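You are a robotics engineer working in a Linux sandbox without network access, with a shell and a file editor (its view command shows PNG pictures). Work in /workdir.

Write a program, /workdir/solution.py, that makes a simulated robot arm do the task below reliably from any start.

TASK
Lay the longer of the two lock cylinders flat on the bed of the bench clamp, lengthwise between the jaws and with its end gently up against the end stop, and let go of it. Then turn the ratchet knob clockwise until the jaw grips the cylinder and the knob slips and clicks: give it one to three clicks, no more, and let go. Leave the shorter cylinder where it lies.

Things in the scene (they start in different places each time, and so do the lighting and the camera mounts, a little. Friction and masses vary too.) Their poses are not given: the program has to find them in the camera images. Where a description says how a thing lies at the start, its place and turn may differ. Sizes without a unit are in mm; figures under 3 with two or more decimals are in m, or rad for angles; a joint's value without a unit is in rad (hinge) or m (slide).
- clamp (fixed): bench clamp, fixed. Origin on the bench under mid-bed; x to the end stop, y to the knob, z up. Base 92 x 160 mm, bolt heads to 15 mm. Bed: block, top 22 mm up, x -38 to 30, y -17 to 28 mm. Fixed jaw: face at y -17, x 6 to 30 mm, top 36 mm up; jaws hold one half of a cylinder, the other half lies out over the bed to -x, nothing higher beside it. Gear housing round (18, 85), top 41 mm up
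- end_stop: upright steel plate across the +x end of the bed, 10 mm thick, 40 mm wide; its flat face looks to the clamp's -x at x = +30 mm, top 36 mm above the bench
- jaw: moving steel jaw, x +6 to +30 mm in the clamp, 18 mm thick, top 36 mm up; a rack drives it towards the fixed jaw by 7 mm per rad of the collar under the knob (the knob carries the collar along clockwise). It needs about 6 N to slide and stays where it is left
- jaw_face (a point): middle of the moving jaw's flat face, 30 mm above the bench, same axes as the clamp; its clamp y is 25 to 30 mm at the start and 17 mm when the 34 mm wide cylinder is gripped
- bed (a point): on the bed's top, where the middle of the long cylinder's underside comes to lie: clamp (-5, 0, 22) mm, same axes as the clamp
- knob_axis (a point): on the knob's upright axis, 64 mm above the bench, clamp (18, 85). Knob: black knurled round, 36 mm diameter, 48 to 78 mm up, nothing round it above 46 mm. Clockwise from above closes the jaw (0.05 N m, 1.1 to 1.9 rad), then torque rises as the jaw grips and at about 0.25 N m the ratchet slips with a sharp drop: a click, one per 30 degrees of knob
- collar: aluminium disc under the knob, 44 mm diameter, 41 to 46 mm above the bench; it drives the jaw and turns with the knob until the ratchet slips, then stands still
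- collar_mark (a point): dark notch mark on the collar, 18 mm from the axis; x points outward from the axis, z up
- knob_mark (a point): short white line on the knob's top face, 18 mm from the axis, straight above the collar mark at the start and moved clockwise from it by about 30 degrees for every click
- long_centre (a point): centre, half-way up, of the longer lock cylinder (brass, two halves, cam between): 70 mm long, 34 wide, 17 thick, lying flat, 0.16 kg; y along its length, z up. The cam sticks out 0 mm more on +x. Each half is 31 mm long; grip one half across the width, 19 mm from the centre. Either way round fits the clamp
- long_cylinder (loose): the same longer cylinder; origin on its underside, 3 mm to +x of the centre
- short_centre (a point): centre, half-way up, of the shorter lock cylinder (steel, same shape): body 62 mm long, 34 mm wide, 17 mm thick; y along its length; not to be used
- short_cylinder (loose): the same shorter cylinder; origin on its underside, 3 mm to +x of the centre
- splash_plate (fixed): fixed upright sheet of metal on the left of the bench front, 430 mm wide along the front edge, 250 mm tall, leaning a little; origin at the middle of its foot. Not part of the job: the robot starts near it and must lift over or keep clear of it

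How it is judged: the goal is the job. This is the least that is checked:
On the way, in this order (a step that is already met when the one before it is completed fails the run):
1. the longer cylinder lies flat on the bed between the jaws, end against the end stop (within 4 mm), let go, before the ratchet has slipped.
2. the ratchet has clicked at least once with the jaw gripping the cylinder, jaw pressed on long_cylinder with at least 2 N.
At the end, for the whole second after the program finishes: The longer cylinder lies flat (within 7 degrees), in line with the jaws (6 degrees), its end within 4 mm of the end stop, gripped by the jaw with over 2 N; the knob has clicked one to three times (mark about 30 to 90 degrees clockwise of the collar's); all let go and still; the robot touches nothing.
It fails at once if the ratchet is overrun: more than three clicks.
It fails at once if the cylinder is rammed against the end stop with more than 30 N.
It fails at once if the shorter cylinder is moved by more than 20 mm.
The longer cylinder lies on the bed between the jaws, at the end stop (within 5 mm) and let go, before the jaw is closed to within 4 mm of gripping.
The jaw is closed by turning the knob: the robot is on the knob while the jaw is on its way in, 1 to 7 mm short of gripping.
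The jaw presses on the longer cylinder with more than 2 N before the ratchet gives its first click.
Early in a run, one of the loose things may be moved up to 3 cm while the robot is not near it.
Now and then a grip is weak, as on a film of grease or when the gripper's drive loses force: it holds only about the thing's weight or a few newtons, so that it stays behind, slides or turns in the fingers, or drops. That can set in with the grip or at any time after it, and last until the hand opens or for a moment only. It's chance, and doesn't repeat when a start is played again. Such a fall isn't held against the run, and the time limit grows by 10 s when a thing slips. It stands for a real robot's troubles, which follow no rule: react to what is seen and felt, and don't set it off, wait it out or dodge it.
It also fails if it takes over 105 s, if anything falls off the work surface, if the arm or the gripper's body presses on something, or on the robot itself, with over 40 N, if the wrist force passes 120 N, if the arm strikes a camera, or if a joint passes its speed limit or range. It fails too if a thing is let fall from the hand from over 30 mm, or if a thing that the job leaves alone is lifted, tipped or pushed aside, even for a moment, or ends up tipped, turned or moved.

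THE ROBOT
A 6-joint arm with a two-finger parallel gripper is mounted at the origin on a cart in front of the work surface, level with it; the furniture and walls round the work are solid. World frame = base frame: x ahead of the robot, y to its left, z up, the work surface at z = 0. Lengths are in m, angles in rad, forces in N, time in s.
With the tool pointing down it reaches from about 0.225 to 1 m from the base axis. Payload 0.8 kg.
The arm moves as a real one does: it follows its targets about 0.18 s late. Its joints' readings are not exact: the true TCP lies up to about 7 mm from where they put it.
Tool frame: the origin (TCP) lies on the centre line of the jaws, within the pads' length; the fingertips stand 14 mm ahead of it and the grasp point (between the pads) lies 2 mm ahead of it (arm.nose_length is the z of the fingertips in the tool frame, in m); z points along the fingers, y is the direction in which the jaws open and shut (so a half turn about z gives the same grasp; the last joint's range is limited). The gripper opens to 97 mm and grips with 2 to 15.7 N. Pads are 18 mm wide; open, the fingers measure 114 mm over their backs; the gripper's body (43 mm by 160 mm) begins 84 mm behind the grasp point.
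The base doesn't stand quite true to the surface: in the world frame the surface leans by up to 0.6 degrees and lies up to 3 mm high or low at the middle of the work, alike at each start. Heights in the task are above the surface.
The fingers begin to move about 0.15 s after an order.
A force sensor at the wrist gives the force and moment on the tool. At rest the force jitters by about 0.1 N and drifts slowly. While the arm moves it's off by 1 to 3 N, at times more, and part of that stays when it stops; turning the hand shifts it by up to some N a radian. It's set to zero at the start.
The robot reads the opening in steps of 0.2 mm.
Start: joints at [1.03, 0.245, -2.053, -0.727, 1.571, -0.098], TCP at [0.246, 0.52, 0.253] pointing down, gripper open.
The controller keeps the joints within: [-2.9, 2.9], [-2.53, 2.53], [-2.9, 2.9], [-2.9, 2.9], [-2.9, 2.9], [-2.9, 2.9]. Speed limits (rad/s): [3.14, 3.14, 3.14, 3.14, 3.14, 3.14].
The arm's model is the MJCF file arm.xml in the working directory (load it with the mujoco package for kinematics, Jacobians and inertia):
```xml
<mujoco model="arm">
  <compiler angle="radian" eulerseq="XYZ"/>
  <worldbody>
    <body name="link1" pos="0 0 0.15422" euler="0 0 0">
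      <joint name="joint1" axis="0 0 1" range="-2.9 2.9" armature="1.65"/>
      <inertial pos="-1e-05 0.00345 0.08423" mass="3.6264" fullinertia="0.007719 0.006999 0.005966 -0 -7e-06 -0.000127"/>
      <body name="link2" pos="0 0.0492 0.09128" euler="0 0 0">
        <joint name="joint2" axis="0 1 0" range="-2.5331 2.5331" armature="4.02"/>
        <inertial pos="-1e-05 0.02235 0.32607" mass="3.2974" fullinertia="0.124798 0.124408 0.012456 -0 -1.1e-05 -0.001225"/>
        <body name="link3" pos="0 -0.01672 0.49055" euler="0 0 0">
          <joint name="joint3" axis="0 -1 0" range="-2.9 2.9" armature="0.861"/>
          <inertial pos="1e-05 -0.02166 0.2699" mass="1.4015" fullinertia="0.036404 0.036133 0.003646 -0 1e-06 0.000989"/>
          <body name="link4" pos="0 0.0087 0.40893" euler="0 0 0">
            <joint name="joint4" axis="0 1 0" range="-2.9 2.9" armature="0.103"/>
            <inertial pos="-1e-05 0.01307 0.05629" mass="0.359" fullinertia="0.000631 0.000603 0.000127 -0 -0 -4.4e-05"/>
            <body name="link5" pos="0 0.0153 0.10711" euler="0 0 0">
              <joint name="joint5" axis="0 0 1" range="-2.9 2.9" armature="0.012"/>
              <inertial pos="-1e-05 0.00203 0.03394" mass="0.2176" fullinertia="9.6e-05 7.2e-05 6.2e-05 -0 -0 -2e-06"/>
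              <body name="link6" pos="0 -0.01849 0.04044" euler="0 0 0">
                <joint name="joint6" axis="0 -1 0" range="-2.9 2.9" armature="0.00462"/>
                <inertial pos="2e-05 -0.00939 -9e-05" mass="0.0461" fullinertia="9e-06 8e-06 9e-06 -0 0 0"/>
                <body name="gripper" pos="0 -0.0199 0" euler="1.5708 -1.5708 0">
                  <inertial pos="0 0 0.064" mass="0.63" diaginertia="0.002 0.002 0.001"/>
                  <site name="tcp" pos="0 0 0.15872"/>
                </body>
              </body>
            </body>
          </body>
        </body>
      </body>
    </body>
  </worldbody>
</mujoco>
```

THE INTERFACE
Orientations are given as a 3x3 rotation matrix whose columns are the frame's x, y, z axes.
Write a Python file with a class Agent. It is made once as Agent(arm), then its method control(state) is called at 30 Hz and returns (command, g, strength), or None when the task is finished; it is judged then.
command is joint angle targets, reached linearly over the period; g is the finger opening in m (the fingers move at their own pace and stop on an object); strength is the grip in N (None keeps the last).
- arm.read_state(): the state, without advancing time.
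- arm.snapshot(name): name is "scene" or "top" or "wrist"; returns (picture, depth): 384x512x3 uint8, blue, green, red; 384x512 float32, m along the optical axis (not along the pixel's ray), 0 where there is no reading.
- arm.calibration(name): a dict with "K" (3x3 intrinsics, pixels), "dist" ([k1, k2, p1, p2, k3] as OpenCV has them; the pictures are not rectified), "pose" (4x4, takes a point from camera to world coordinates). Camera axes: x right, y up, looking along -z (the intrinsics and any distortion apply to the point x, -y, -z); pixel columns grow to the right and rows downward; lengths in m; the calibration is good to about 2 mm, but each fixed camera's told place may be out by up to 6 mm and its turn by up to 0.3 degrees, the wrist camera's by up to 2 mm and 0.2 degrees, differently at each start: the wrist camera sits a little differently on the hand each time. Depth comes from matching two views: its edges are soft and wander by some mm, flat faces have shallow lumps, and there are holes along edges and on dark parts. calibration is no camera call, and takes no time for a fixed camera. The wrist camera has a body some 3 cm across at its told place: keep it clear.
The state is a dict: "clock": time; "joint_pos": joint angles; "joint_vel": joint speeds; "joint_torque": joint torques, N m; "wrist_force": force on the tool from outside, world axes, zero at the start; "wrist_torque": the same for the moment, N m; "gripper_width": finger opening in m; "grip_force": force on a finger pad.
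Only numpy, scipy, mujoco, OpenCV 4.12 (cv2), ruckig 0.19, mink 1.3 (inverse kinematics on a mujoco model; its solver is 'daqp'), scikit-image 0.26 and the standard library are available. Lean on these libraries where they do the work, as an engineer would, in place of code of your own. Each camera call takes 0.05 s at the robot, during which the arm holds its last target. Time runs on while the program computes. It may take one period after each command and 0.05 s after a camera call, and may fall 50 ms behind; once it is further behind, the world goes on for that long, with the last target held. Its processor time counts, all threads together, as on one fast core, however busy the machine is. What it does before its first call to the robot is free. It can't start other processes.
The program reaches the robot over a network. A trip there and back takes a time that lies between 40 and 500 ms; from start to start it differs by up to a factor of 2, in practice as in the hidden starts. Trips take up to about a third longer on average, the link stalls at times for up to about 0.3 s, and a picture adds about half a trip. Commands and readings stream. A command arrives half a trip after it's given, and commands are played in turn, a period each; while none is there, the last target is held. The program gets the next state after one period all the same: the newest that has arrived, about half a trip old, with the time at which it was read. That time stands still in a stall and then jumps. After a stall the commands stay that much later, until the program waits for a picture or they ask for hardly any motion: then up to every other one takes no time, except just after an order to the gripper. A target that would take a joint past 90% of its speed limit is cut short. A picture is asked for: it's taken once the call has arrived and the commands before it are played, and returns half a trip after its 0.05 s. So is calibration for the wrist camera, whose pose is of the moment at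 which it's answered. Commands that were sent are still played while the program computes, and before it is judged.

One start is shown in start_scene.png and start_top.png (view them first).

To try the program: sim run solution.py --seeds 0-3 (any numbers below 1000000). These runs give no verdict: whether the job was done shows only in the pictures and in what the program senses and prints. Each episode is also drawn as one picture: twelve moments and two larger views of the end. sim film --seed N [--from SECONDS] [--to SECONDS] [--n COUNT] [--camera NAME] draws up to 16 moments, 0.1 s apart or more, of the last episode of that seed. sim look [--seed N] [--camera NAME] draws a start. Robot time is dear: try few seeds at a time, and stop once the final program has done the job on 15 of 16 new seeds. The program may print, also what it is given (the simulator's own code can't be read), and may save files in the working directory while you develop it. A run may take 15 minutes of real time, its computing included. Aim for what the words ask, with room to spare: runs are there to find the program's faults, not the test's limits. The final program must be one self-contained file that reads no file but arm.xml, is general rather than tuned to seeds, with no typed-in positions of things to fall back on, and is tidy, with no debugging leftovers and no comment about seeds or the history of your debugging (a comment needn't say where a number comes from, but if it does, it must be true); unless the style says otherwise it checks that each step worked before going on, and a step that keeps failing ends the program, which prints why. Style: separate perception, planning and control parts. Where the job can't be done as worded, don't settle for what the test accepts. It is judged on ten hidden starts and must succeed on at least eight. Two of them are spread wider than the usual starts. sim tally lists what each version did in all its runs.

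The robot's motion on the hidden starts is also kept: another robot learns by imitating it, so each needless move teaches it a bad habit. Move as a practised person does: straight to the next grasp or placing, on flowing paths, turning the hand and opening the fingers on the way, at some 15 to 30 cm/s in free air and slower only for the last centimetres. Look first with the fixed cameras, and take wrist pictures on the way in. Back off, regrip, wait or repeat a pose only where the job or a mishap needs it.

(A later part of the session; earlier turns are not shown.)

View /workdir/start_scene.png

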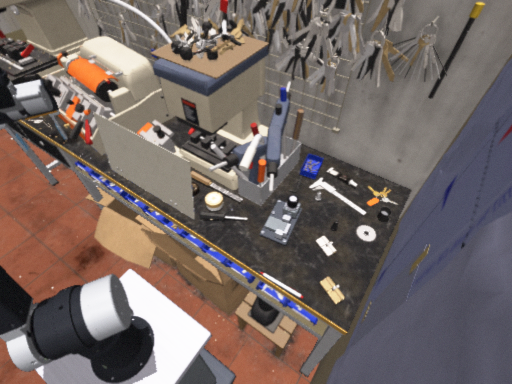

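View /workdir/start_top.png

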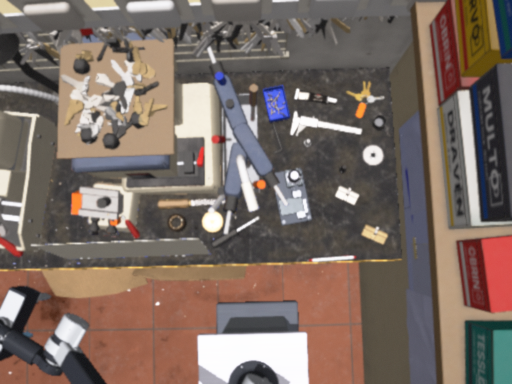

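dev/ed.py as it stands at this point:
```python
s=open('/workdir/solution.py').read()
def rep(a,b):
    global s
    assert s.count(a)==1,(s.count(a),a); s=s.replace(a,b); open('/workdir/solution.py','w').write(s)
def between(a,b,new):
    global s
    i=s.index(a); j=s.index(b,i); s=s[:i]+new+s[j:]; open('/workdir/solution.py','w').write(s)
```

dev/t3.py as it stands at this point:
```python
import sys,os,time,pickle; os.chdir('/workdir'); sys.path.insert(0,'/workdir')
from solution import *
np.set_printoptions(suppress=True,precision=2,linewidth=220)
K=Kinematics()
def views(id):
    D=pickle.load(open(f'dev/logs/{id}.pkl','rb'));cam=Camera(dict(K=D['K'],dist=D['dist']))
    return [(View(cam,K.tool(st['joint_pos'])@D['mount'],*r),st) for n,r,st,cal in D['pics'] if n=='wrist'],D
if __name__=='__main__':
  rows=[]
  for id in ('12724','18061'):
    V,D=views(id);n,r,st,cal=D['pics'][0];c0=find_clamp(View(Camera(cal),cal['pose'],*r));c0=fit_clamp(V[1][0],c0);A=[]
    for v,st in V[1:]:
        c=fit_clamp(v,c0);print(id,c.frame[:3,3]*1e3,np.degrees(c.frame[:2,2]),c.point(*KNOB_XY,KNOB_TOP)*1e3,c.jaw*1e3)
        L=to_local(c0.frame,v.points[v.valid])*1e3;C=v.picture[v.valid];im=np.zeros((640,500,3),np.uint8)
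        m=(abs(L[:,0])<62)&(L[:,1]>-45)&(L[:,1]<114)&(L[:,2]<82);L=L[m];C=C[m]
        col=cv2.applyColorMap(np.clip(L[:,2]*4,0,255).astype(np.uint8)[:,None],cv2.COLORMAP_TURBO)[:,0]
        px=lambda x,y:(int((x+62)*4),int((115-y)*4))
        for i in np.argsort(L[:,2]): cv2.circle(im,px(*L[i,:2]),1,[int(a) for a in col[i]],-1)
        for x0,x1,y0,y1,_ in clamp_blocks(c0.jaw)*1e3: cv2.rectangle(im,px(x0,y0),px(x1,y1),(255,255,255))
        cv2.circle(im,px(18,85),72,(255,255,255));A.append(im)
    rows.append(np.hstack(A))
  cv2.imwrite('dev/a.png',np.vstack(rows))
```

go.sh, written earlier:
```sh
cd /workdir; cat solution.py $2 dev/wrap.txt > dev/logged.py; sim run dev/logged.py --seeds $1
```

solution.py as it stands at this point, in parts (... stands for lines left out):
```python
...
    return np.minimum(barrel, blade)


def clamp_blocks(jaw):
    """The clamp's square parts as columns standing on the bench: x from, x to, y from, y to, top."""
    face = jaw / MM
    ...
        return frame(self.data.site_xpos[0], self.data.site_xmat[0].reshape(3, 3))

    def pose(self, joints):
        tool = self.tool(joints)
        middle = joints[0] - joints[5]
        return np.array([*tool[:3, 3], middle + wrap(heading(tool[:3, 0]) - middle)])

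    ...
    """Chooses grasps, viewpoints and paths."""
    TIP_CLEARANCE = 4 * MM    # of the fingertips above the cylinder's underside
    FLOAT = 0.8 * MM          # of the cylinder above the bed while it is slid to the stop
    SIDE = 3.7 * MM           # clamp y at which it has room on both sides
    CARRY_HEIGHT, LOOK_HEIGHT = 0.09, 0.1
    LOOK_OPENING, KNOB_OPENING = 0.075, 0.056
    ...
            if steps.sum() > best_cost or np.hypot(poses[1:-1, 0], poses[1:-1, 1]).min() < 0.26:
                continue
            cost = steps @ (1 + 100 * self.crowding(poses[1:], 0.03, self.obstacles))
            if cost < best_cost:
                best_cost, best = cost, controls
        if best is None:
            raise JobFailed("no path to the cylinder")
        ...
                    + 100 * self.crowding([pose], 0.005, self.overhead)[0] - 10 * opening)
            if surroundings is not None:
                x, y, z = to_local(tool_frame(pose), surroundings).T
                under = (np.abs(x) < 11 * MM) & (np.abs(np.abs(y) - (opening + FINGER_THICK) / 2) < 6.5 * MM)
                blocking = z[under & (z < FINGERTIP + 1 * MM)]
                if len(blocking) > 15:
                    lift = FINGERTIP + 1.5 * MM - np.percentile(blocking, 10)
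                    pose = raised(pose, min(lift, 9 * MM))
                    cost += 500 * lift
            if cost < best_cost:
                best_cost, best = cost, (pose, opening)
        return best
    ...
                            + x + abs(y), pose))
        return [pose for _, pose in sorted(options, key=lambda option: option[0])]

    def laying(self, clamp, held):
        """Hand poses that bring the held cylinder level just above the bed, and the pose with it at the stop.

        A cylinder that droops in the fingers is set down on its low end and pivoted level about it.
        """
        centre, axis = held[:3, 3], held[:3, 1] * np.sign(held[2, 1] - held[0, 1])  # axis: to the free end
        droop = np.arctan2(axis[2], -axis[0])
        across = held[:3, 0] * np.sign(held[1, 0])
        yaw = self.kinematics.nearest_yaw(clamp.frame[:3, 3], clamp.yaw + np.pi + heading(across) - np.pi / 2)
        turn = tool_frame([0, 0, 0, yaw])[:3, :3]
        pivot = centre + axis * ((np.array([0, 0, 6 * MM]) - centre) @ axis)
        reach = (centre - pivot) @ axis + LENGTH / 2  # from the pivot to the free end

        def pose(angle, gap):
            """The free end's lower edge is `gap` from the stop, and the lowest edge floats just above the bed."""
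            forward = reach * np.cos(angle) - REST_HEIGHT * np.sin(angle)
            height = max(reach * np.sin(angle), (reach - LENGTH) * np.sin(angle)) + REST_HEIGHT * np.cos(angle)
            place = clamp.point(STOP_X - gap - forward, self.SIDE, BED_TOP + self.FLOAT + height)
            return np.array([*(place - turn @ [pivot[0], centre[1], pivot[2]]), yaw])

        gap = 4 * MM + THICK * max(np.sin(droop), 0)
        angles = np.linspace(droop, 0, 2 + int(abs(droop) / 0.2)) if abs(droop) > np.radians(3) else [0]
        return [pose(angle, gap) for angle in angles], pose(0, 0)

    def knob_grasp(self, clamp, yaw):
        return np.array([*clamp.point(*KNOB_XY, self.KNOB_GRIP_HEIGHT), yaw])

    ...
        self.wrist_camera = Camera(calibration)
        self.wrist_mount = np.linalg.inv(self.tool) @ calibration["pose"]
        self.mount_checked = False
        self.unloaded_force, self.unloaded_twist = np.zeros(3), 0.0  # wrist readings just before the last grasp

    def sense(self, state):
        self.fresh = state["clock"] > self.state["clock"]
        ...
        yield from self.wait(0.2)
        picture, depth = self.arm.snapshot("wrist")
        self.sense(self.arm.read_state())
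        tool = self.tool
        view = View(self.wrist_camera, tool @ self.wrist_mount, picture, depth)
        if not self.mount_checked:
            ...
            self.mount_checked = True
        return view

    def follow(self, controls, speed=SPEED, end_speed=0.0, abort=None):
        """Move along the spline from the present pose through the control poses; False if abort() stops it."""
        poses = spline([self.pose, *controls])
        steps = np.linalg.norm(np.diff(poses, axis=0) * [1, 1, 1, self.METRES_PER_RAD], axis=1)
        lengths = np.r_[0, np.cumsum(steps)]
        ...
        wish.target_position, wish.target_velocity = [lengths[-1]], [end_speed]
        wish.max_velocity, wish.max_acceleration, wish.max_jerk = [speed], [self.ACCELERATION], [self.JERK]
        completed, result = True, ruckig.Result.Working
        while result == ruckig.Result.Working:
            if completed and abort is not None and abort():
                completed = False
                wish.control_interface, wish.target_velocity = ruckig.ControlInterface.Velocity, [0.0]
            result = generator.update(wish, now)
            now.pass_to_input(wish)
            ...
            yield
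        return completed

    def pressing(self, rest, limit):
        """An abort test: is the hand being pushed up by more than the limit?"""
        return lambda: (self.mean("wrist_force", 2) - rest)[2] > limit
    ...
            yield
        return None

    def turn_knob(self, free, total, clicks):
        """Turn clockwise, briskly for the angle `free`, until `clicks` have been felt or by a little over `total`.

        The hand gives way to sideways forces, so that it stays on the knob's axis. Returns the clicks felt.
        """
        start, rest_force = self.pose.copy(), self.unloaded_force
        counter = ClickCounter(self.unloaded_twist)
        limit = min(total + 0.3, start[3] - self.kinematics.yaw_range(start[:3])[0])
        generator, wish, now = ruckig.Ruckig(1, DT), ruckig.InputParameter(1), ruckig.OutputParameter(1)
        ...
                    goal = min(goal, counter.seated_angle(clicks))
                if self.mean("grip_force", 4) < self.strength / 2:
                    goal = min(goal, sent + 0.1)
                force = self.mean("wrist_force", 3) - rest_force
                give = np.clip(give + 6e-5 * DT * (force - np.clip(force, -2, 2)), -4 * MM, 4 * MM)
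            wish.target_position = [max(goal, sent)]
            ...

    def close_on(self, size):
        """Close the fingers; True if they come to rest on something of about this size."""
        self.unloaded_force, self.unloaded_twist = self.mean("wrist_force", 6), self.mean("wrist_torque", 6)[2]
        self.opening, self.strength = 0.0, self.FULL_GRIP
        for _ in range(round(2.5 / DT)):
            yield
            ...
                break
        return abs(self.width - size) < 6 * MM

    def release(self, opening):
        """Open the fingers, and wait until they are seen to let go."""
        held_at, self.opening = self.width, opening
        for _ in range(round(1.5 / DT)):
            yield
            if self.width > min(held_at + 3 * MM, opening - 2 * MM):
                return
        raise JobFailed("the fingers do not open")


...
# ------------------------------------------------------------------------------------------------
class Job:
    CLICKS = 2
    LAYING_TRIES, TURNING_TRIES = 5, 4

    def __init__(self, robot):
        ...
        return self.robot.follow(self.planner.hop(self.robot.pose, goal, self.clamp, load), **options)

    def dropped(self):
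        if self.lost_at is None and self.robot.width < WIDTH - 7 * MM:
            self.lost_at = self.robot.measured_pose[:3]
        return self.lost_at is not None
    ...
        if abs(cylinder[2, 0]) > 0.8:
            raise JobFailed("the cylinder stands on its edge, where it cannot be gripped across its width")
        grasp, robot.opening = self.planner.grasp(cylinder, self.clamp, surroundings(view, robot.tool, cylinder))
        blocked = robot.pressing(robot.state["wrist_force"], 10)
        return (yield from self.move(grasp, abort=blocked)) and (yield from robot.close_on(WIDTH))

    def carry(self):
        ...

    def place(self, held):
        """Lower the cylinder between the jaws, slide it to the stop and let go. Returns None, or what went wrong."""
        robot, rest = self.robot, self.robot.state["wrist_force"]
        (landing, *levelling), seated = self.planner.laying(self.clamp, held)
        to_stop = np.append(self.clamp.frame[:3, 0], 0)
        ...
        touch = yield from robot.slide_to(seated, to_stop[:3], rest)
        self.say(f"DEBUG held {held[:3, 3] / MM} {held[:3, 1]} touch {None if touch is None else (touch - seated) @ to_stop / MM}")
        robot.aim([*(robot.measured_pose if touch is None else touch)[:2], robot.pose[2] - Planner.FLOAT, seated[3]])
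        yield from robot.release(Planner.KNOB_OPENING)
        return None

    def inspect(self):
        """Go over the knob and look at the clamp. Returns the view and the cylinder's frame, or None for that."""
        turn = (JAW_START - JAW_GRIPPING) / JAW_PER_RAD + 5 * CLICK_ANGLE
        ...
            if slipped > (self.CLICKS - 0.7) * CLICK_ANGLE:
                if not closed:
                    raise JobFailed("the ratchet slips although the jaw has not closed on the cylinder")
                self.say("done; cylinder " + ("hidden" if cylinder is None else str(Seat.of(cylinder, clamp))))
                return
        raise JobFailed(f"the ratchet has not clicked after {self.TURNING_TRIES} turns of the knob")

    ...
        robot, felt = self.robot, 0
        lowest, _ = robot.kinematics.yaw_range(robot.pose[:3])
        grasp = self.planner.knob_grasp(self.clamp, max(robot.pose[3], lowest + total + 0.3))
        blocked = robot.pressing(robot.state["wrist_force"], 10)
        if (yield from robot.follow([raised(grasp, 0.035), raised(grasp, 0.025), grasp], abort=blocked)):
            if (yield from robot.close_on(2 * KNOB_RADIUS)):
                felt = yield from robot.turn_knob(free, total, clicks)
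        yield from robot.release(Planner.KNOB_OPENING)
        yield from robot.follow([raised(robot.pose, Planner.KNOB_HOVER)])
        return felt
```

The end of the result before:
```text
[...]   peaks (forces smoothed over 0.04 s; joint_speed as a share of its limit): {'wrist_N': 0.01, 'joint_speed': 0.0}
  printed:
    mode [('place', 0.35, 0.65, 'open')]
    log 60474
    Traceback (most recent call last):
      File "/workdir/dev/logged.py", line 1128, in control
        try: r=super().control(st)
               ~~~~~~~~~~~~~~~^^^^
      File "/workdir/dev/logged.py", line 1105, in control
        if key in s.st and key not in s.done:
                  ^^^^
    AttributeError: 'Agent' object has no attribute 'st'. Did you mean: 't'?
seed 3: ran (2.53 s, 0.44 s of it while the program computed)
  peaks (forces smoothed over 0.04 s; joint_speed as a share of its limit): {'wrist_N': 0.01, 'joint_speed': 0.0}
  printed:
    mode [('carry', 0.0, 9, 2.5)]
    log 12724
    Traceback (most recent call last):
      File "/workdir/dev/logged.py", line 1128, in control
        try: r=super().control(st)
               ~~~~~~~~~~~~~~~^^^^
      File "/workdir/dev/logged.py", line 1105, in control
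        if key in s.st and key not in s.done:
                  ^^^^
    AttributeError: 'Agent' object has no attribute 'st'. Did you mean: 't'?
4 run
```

```bash
cd /workdir/dev; python - <<'E'
from ed import *
between("                under = (np.abs(x) < 11 * MM)","            if cost < best_cost:\n                best_cost, best = cost, (pose",'''                under = z[(np.abs(x) < 12 * MM) & (np.abs(y) > opening / 2 - 1 * MM)
                          & (np.abs(y) < opening / 2 + FINGER_THICK + 4 * MM)]
                lift = max(FINGERTIP + 2.5 * MM - np.sort(under)[15], 0) if len(under) > 15 else 0
                pose = raised(pose, min(lift, 6 * MM))
                cost += 300 * lift
''')
E
cd ..; sed -i 's/s.n=0; s.phase=None/s.n=0; s.st={}/' dev/fault.txt; bash dev/go.sh 0-3 dev/fault.txt
```

```text
seed 0: ran (27.42 s, 0.63 s of it while the program computed)
  peaks (forces smoothed over 0.04 s; joint_speed as a share of its limit): {'wrist_N': 26.7, 'joint_speed': 0.43}
  printed:
    mode [('carry', 0.7, 1.0, 'open'), ('turn_knob', 0.3, 9, 2)]
    log 98787
      7.7 s: the cylinder slipped out of the fingers
     14.6 s: DEBUG held [-18.2462   1.0493  10.8186] [-0.9993  0.0352  0.0083] touch 0.1771939055058686
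     16.6 s: cylinder laid: 0.1 mm from the stop, 3.0 mm aside, -0.2 mm up, tilt 0.3 deg, skew 0.2 deg
     20.5 s: 0 clicks felt, knob 0 deg past the collar, jaw at 21.0 mm DEBUG 0.026000000000000002
     25.9 s: 2 clicks felt, knob 60 deg past the collar, jaw at 16.2 mm DEBUG 0.026000000000000002
     25.9 s: done; cylinder -0.5 mm from the stop, 0.5 mm aside, -0.2 mm up, tilt 1.0 deg, skew 0.6 deg
seed 1: ran (29.98 s, 0.83 s of it while the program computed)
  peaks (forces smoothed over 0.04 s; joint_speed as a share of its limit): {'wrist_N': 11.05, 'joint_speed': 0.47}
  printed:
    mode [('carry', 0.2, 1.2, 2), ('turn_knob', 1.2, 1.8, 'open')]
    log 96328
      8.2 s: the cylinder slipped out of the fingers
     16.3 s: DEBUG held [-16.9001   0.4188  10.3453] [-0.9999  0.0044  0.0114] touch 0.6769269245382042
     18.4 s: cylinder laid: -0.6 mm from the stop, 3.2 mm aside, -0.2 mm up, tilt 2.4 deg, skew 0.5 deg
     23.4 s: 0 clicks felt, knob 0 deg past the collar, jaw at 17.8 mm DEBUG 0.02875
     28.5 s: 2 clicks felt, knob 58 deg past the collar, jaw at 16.8 mm DEBUG 0.02875
     28.5 s: done; cylinder -0.5 mm from the stop, 0.1 mm aside, -0.2 mm up, tilt 0.6 deg, skew 0.2 deg
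seed 2: ran (46.57 s, 0.93 s of it while the program computed)
  peaks (forces smoothed over 0.04 s; joint_speed as a share of its limit): {'wrist_N': 43.01, 'joint_speed': 0.45}
  printed:
    mode [('place', 0.35, 0.65, 'open')]
    log 60474
     12.0 s: DEBUG held [-18.0531   0.2038  10.7563] [ 0.9999  0.0144 -0.0037] touch None
     14.1 s: the cylinder is not seated (-28.9 mm from the stop, -4.7 mm aside, 11.5 mm up, tilt 20.9 deg, skew 16.7 deg)
     16.8 s: the cylinder slipped out of the fingers
     21.2 s: the cylinder slipped out of the fingers
     28.7 s: DEBUG held [-18.0733   0.5223  10.8581] [-0.9532 -0.0063 -0.3023] touch -2.890030879338221
     30.9 s: the cylinder is not seated (14.6 mm from the stop, 5.4 mm aside, -0.3 mm up, tilt 1.4 deg, skew 37.2 deg)
     36.9 s: DEBUG held [-14.4185   0.5588  11.2653] [-0.9999 -0.0039  0.0115] touch -1.8117178130601868
     38.9 s: cylinder laid: 0.1 mm from the stop, 4.1 mm aside, -0.2 mm up, tilt 0.2 deg, skew 0.3 deg
     45.1 s: 2 clicks felt, knob 63 deg past the collar, jaw at 17.0 mm DEBUG 0.02675
     45.1 s: done; cylinder 0.2 mm from the stop, 0.5 mm aside, -0.2 mm up, tilt 1.6 deg, skew 0.1 deg
seed 3: ran (30.27 s, 0.66 s of it while the program computed)
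  peaks (forces smoothed over 0.04 s; joint_speed as a share of its limit): {'wrist_N': 84.54, 'joint_speed': 0.45}
  printed:
    mode [('carry', 0.0, 9, 2.5)]
    log 12724
     12.5 s: DEBUG held [ 3.5274  0.414  32.4468] [-0.1342  0.024   0.9907] touch -17.379497110239274
     14.6 s: the cylinder is not seated (16.2 mm from the stop, -0.2 mm aside, -0.2 mm up, tilt 1.2 deg, skew 5.6 deg)
     20.4 s: DEBUG held [-15.9533   0.2719  11.6992] [-0.9999 -0.0136  0.0065] touch -0.8149310728053545
     22.5 s: cylinder laid: -0.3 mm from the stop, 2.6 mm aside, -0.2 mm up, tilt 0.6 deg, skew 0.3 deg
     28.8 s: 2 clicks felt, knob 61 deg past the collar, jaw at 16.2 mm DEBUG 0.029500000000000002
     28.8 s: done; cylinder -0.8 mm from the stop, 0.4 mm aside, -0.2 mm up, tilt 0.9 deg, skew 0.0 deg
seed 0 drawn, picture: /workdir/pics/film_24_0.png
seed 1 drawn, picture: /workdir/pics/film_24_1.png
seed 2 drawn, picture: /workdir/pics/film_24_2.png
seed 3 drawn, picture: /workdir/pics/film_24_3.png
4 run
```

```bash
cd /workdir; python dev/plot.py 60474 8 39; cp dev/a.png dev/c.png; cp dev/b.png dev/d.png; python dev/plot.py 12724 6 22; sim film --seed 3 --from 9 --to 13 --n 12 --camera wrist
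```

View /workdir/dev/c.png

View /workdir/dev/d.png

View /workdir/dev/a.png

```text
picture: /workdir/pics/part_0_3.png
```

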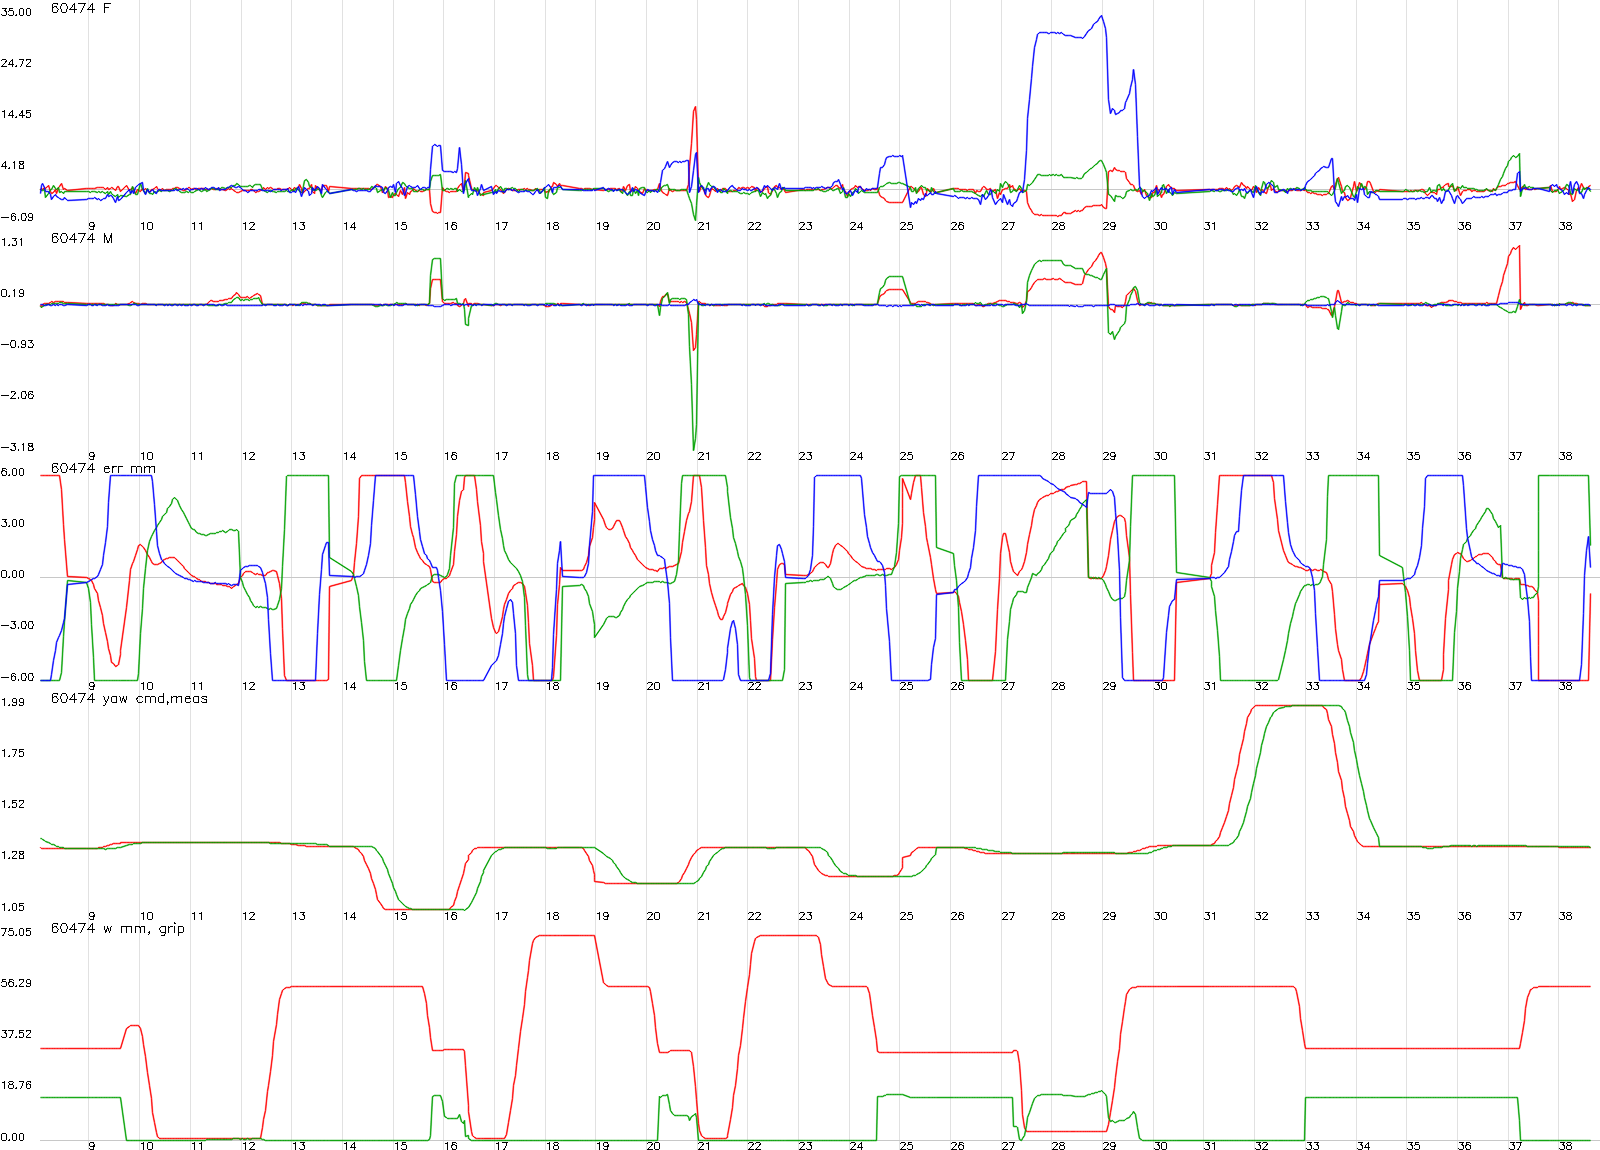

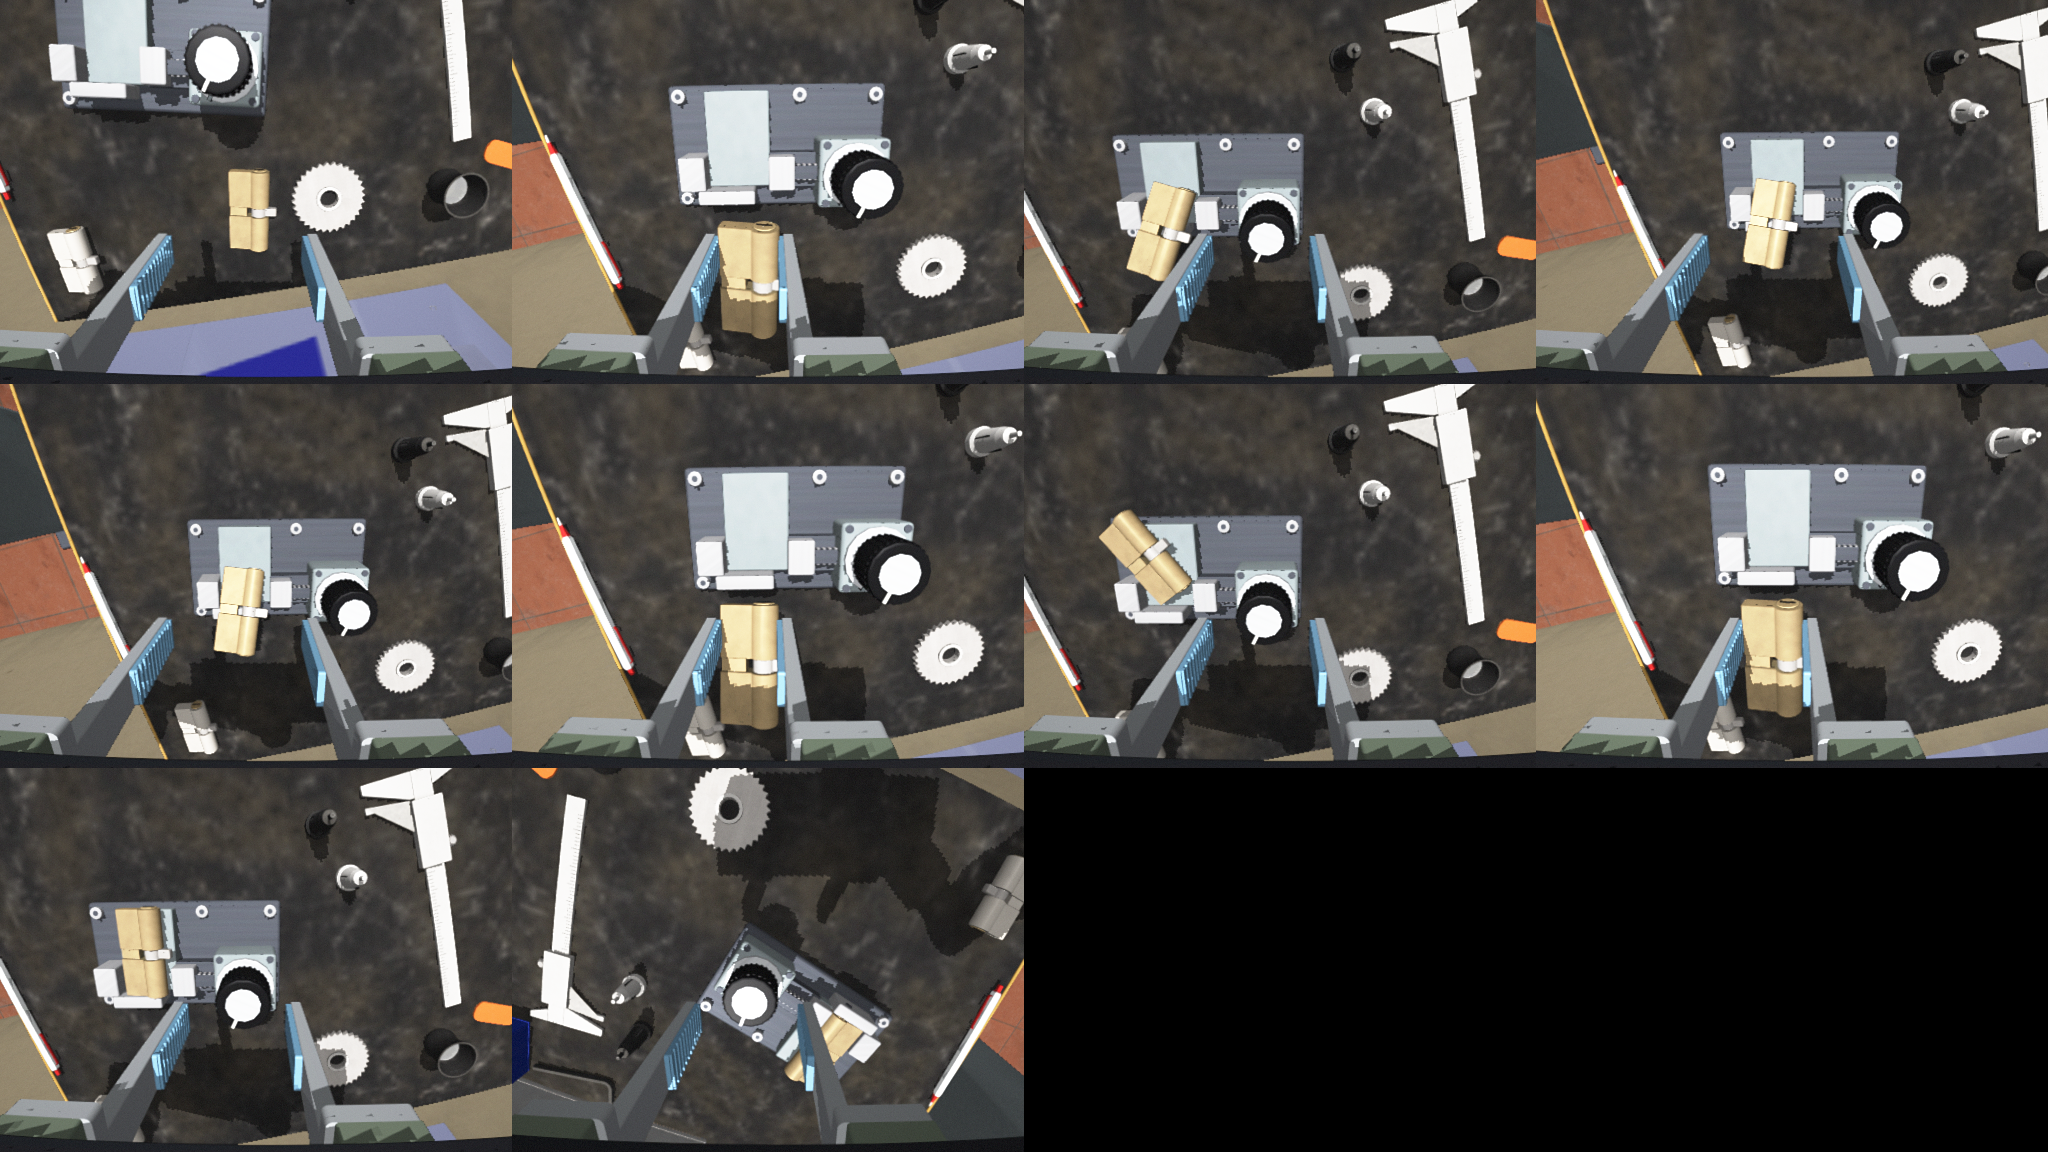

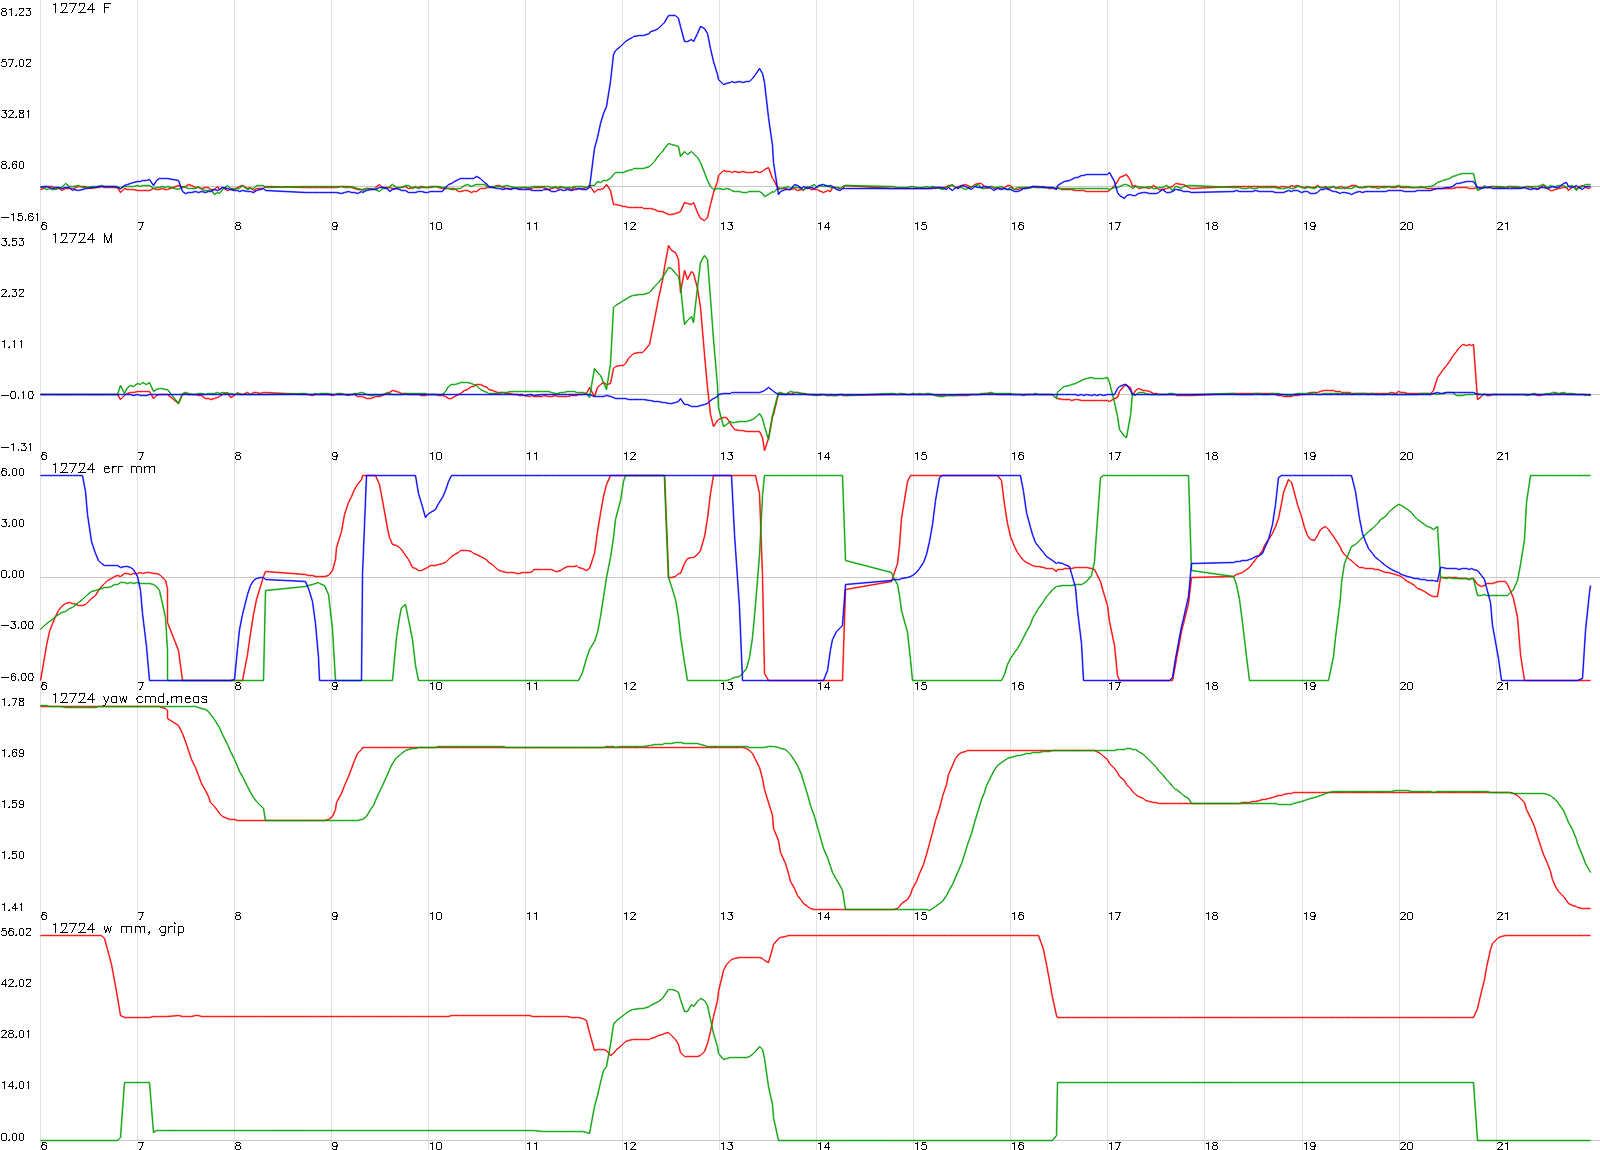

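```bash
cd /workdir/dev; python - <<'E'
from ed import *
rep('''def clamp_blocks(jaw):''','''def cylinder_outline():
    """Points round both ends of the cylinder."""
    angles = np.radians(np.arange(-120, 121, 30))
    profile = [((WIDTH - THICK) / 2 + THICK / 2 * np.cos(a), THICK / 2 * np.sin(a)) for a in angles]
    profile += [(-WIDTH / 2 + BLADE_THICK / 2 * (1 - np.cos(a)), BLADE_THICK / 2 * np.sin(a)) for a in angles]
    return np.array([(x, y, z) for x, z in profile for y in (-LENGTH / 2, LENGTH / 2)])


def clamp_blocks(jaw):''')
between("    def laying(","    def knob_grasp(",'''    def laying(self, clamp, held):
        """Hand poses that bring the held cylinder level just above the bed, 4 mm short of the stop.

        There is one pose if it is level in the fingers. If it droops, the poses set it down on its low end
        and pivot it level between the pads.
        """
        centre, axis = held[:3, 3], held[:3, 1] * np.sign(held[2, 1] - held[0, 1])  # axis: to the free end
        droop = np.arctan2(axis[2], -axis[0])
        skew = np.arctan2(-axis[1], -axis[0]) if abs(droop) < 0.5 else 0
        yaw = self.kinematics.nearest_yaw(clamp.frame[:3, 3], clamp.yaw + np.pi + skew)
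        turn = clamp.frame[:3, :3].T @ tool_frame([0, 0, 0, yaw])[:3, :3]  # tool axes to clamp axes
        pivot = centre + axis * ((np.array([0, 0, 8 * MM]) - centre) @ axis)
        outline = to_world(held, cylinder_outline()) - pivot

        def pose(lift):
            points = (Rotation.from_euler("y", -lift).apply(outline) + pivot) @ turn.T
            front = points[points[:, 0] > np.median(points[:, 0])]
            return np.array([*clamp.point(STOP_X - self.GAP - points[:, 0].max(),
                                          self.SIDE - (front[:, 1].min() + front[:, 1].max()) / 2,
                                          BED_TOP + self.FLOAT - points[:, 2].min()), yaw])

        lifts = np.linspace(0, droop, 2 + int(abs(droop) / 0.2)) if abs(droop) > np.radians(2.5) else [0]
        return [pose(lift) for lift in lifts]

''')
rep("just above the bed, 4 mm short of the stop","just above the bed, a little short of the stop")
rep("    SIDE = 3.7","    GAP = 4 * MM              # from the stop when it comes down\n    SIDE = 3.7")
rep("                cost += 300 * lift\n","                cost += 150 * lift + 1000 * max(lift - 4 * MM, 0)\n")
between("    def follow(","        poses = spline([self.pose",'''    def follow(self, controls, speed=SPEED, end_speed=0.0, abort=None, guarded=False):
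        """Move along the spline from the present pose through the control poses.

        Returns False if abort() brings it to a stop or, when guarded, if the hand strikes something below it.
        """
''')
rep('''        while result == ruckig.Result.Working:
''','''        while result == ruckig.Result.Working:
            if guarded and self.give_way():
                return False
''')
between("    def pressing(","    def turn_knob(",'''    def give_way(self):
        """If the hand is pressing down on something, take the target back above where it is; True if so."""
        if (self.mean("wrist_force", 2) - self.rest_force)[2] < 12:
            return False
        self.aim([*self.measured_pose[:2], max(self.pose[2], self.measured_pose[2] + 3 * MM), self.pose[3]])
        return True

    def slide_to(self, expected, direction, abort, speed=0.005):
        """Creep towards a contact expected at a pose, easing off the surface below, and rest at the contact."""
        for _ in range(round(4 / DT)):
            force = self.mean("wrist_force", 2) - self.rest_force
            past = (self.measured_pose - expected)[:3] @ direction
            if -force @ direction > (2.5 if past > -3 * MM else 7) or past > 4 * MM or abort() or self.give_way():
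                break
            if self.fresh:
                ahead = (self.pose - expected)[:3] @ direction
                velocity = speed * direction * (ahead < 7 * MM) + 0.004 * UP * (force[2] > 3)
                self.aim(self.pose + np.append(velocity, 0) * DT)
            yield
        self.aim([*self.measured_pose[:2], *self.pose[2:]])

''')
rep("        start, rest_force = self.pose.copy(), self.unloaded_force\n        counter = ClickCounter(self.unloaded_twist)","        start, counter = self.pose.copy(), ClickCounter(self.rest_twist)")
rep('self.mean("wrist_force", 3) - rest_force','self.mean("wrist_force", 3) - self.rest_force')
rep('''        self.unloaded_force, self.unloaded_twist = self.mean("wrist_force", 6), self.mean("wrist_torque", 6)[2]
''','')
rep("        self.unloaded_force, self.unloaded_twist = np.zeros(3), 0.0  # wrist readings just before the last grasp\n","        self.rest_force, self.rest_twist = np.zeros(3), 0.0  # wrist readings at the last standstill in free air\n")
rep("        tool = self.tool\n        view = View(",'''        self.rest_force, self.rest_twist = self.state["wrist_force"], self.state["wrist_torque"][2]
        tool = self.tool
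        view = View(''')
rep('''        for _ in range(round(1.5 / DT)):
            yield
''','''        for _ in range(round(1.5 / DT)):
            if guarded:
                self.give_way()
            yield
''')
rep("def release(self, opening):","def release(self, opening, guarded=True):")
rep('''        blocked = robot.pressing(robot.state["wrist_force"], 10)
        return (yield from self.move(grasp, abort=blocked)) and''','''        return (yield from self.move(grasp, guarded=True)) and''')
between("        robot, rest = self.robot, self.robot.state","    def inspect(",'''        robot, options = self.robot, dict(abort=self.dropped, guarded=True)
        landing, *levelling = self.planner.laying(self.clamp, held)
        to_stop = np.append(self.clamp.frame[:3, 0], 0)
        seated = [landing, *levelling][-1] + Planner.GAP * to_stop
        # Coming down a little towards the stop takes up the joints' friction before the slide begins.
        *arch, _ = self.planner.hop(robot.pose, landing - 4 * MM * to_stop, self.clamp,
                                    to_world(held, cylinder_outline()[::3]))
        going = yield from robot.follow([*arch, landing], speed=0.18, **options)
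        if going and levelling:
            if abs(held[2, 1]) > 0.6:
                robot.strength = Robot.LIGHT_GRIP  # a steep cylinder would rather jam than pivot in a firm grip
            going = yield from robot.follow(levelling, speed=0.035, **options)
        if going and (yield from robot.follow([seated - 2 * MM * to_stop], speed=0.03, end_speed=0.005, **options)):
            yield from robot.slide_to(seated, to_stop[:3], self.dropped)
            self.say(f"DEBUG held {held[:3, 3] / MM} {held[:3, 1]} touch {(robot.pose - seated) @ to_stop / MM}")
            if not self.dropped():
                robot.aim(raised(robot.pose, -Planner.FLOAT))
                yield from robot.release(Planner.KNOB_OPENING)
                return None
        return "the cylinder slipped out of the fingers" if self.dropped() else "the cylinder caught on the clamp"

''')
rep('''        blocked = robot.pressing(robot.state["wrist_force"], 10)
''','')
rep("grasp], abort=blocked)","grasp], guarded=True)")
rep('''        yield from robot.release(Planner.KNOB_OPENING)
        yield from robot.follow([raised(robot.pose, Planner.KNOB_HOVER)])''','''        yield from robot.release(Planner.KNOB_OPENING, guarded=False)
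        yield from robot.follow([np.array([*grasp[:2], grasp[2] + Planner.KNOB_HOVER, robot.pose[3]])])''')
rep("LAYING_TRIES, TURNING_TRIES = 5, 4","LAYING_TRIES, TURNING_TRIES = 7, 4")
rep("self.robot.width < WIDTH - 7 * MM","self.robot.width < WIDTH - 6 * MM")
rep('''                self.say("done; cylinder " + ("hidden" if cylinder is None else str(Seat.of(cylinder, clamp))))
''','''                seat = None if cylinder is None else Seat.of(cylinder, clamp)
                if seat is not None and not seat.good:
                    raise JobFailed(f"the cylinder moved as the jaw closed ({seat})")
                self.say(f"done; cylinder {seat or 'hidden by the fingers'}")
''')
E
cat > t7.py <<'E'
from t3 import *
P=Planner(K,np.array([[5,5,5.]]));c=Clamp(level_frame([.46,-.16,0],-1.5))
for droop,yaw in ((0,0),(0,.05),(.3,0),(-.3,0),(1.5,0),(1.7,0)):
    R=Rotation.from_euler('z',yaw).as_matrix()@Rotation.from_euler('y',droop).as_matrix()@np.array([[0,-1,0],[1,0,0],[0,0,1.]])@Rotation.from_euler('y',.14).as_matrix()
    held=frame(np.array([0,0,.0105])+R[:,1]*.019,R);ps=P.laying(c,held)
    print(droop,R[:,1],[(to_local(c.frame,p[:3])*1e3).round(1).tolist() for p in (ps[0],ps[-1])],Seat.of(tool_frame(ps[0])@held,c))
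E
python t7.py; cd ..; sed -i "s/^MODES=.*/MODES={98787:[('place',0.55,0.85,'open')],96328:[('carry',0.3,9,3.2)],60474:[('place',0.35,0.65,'open')],12724:[('carry',0.0,9,2.5)]}/" dev/fault.txt
```

```text
0 [-1.  0.  0.] [[-28.0, 3.7, 40.5], [-28.0, 3.7, 40.5]] 4.0 mm from the stop, 3.7 mm aside, 0.7 mm up, tilt 0.0 deg, skew 0.0 deg
0 [-1.   -0.05  0.  ] [[-28.0, 3.7, 40.5], [-28.0, 3.7, 40.5]] 4.0 mm from the stop, 3.7 mm aside, 0.7 mm up, tilt 0.0 deg, skew 0.0 deg
0.3 [-0.96  0.    0.3 ] [[-28.4, 3.7, 56.2], [-28.0, 3.7, 40.3]] 6.8 mm from the stop, 3.7 mm aside, 10.8 mm up, tilt 17.2 deg, skew 0.0 deg
-0.3 [-0.96  0.   -0.3 ] [[-27.7, 3.7, 44.9], [-28.0, 3.7, 40.3]] 6.1 mm from the stop, 3.7 mm aside, 10.8 mm up, tilt 17.2 deg, skew 0.0 deg
1.5 [-0.07  0.    1.  ] [[12.6, 3.7, 87.7], [-30.3, 3.7, 38.0]] 13.6 mm from the stop, 3.7 mm aside, 28.9 mm up, tilt 86.3 deg, skew 0.0 deg
1.7 [0.13 0.   0.99] [[14.4, 3.7, 88.1], [-30.8, 3.7, 38.1]] 13.5 mm from the stop, 3.7 mm aside, 29.4 mm up, tilt 82.9 deg, skew 0.0 deg
```

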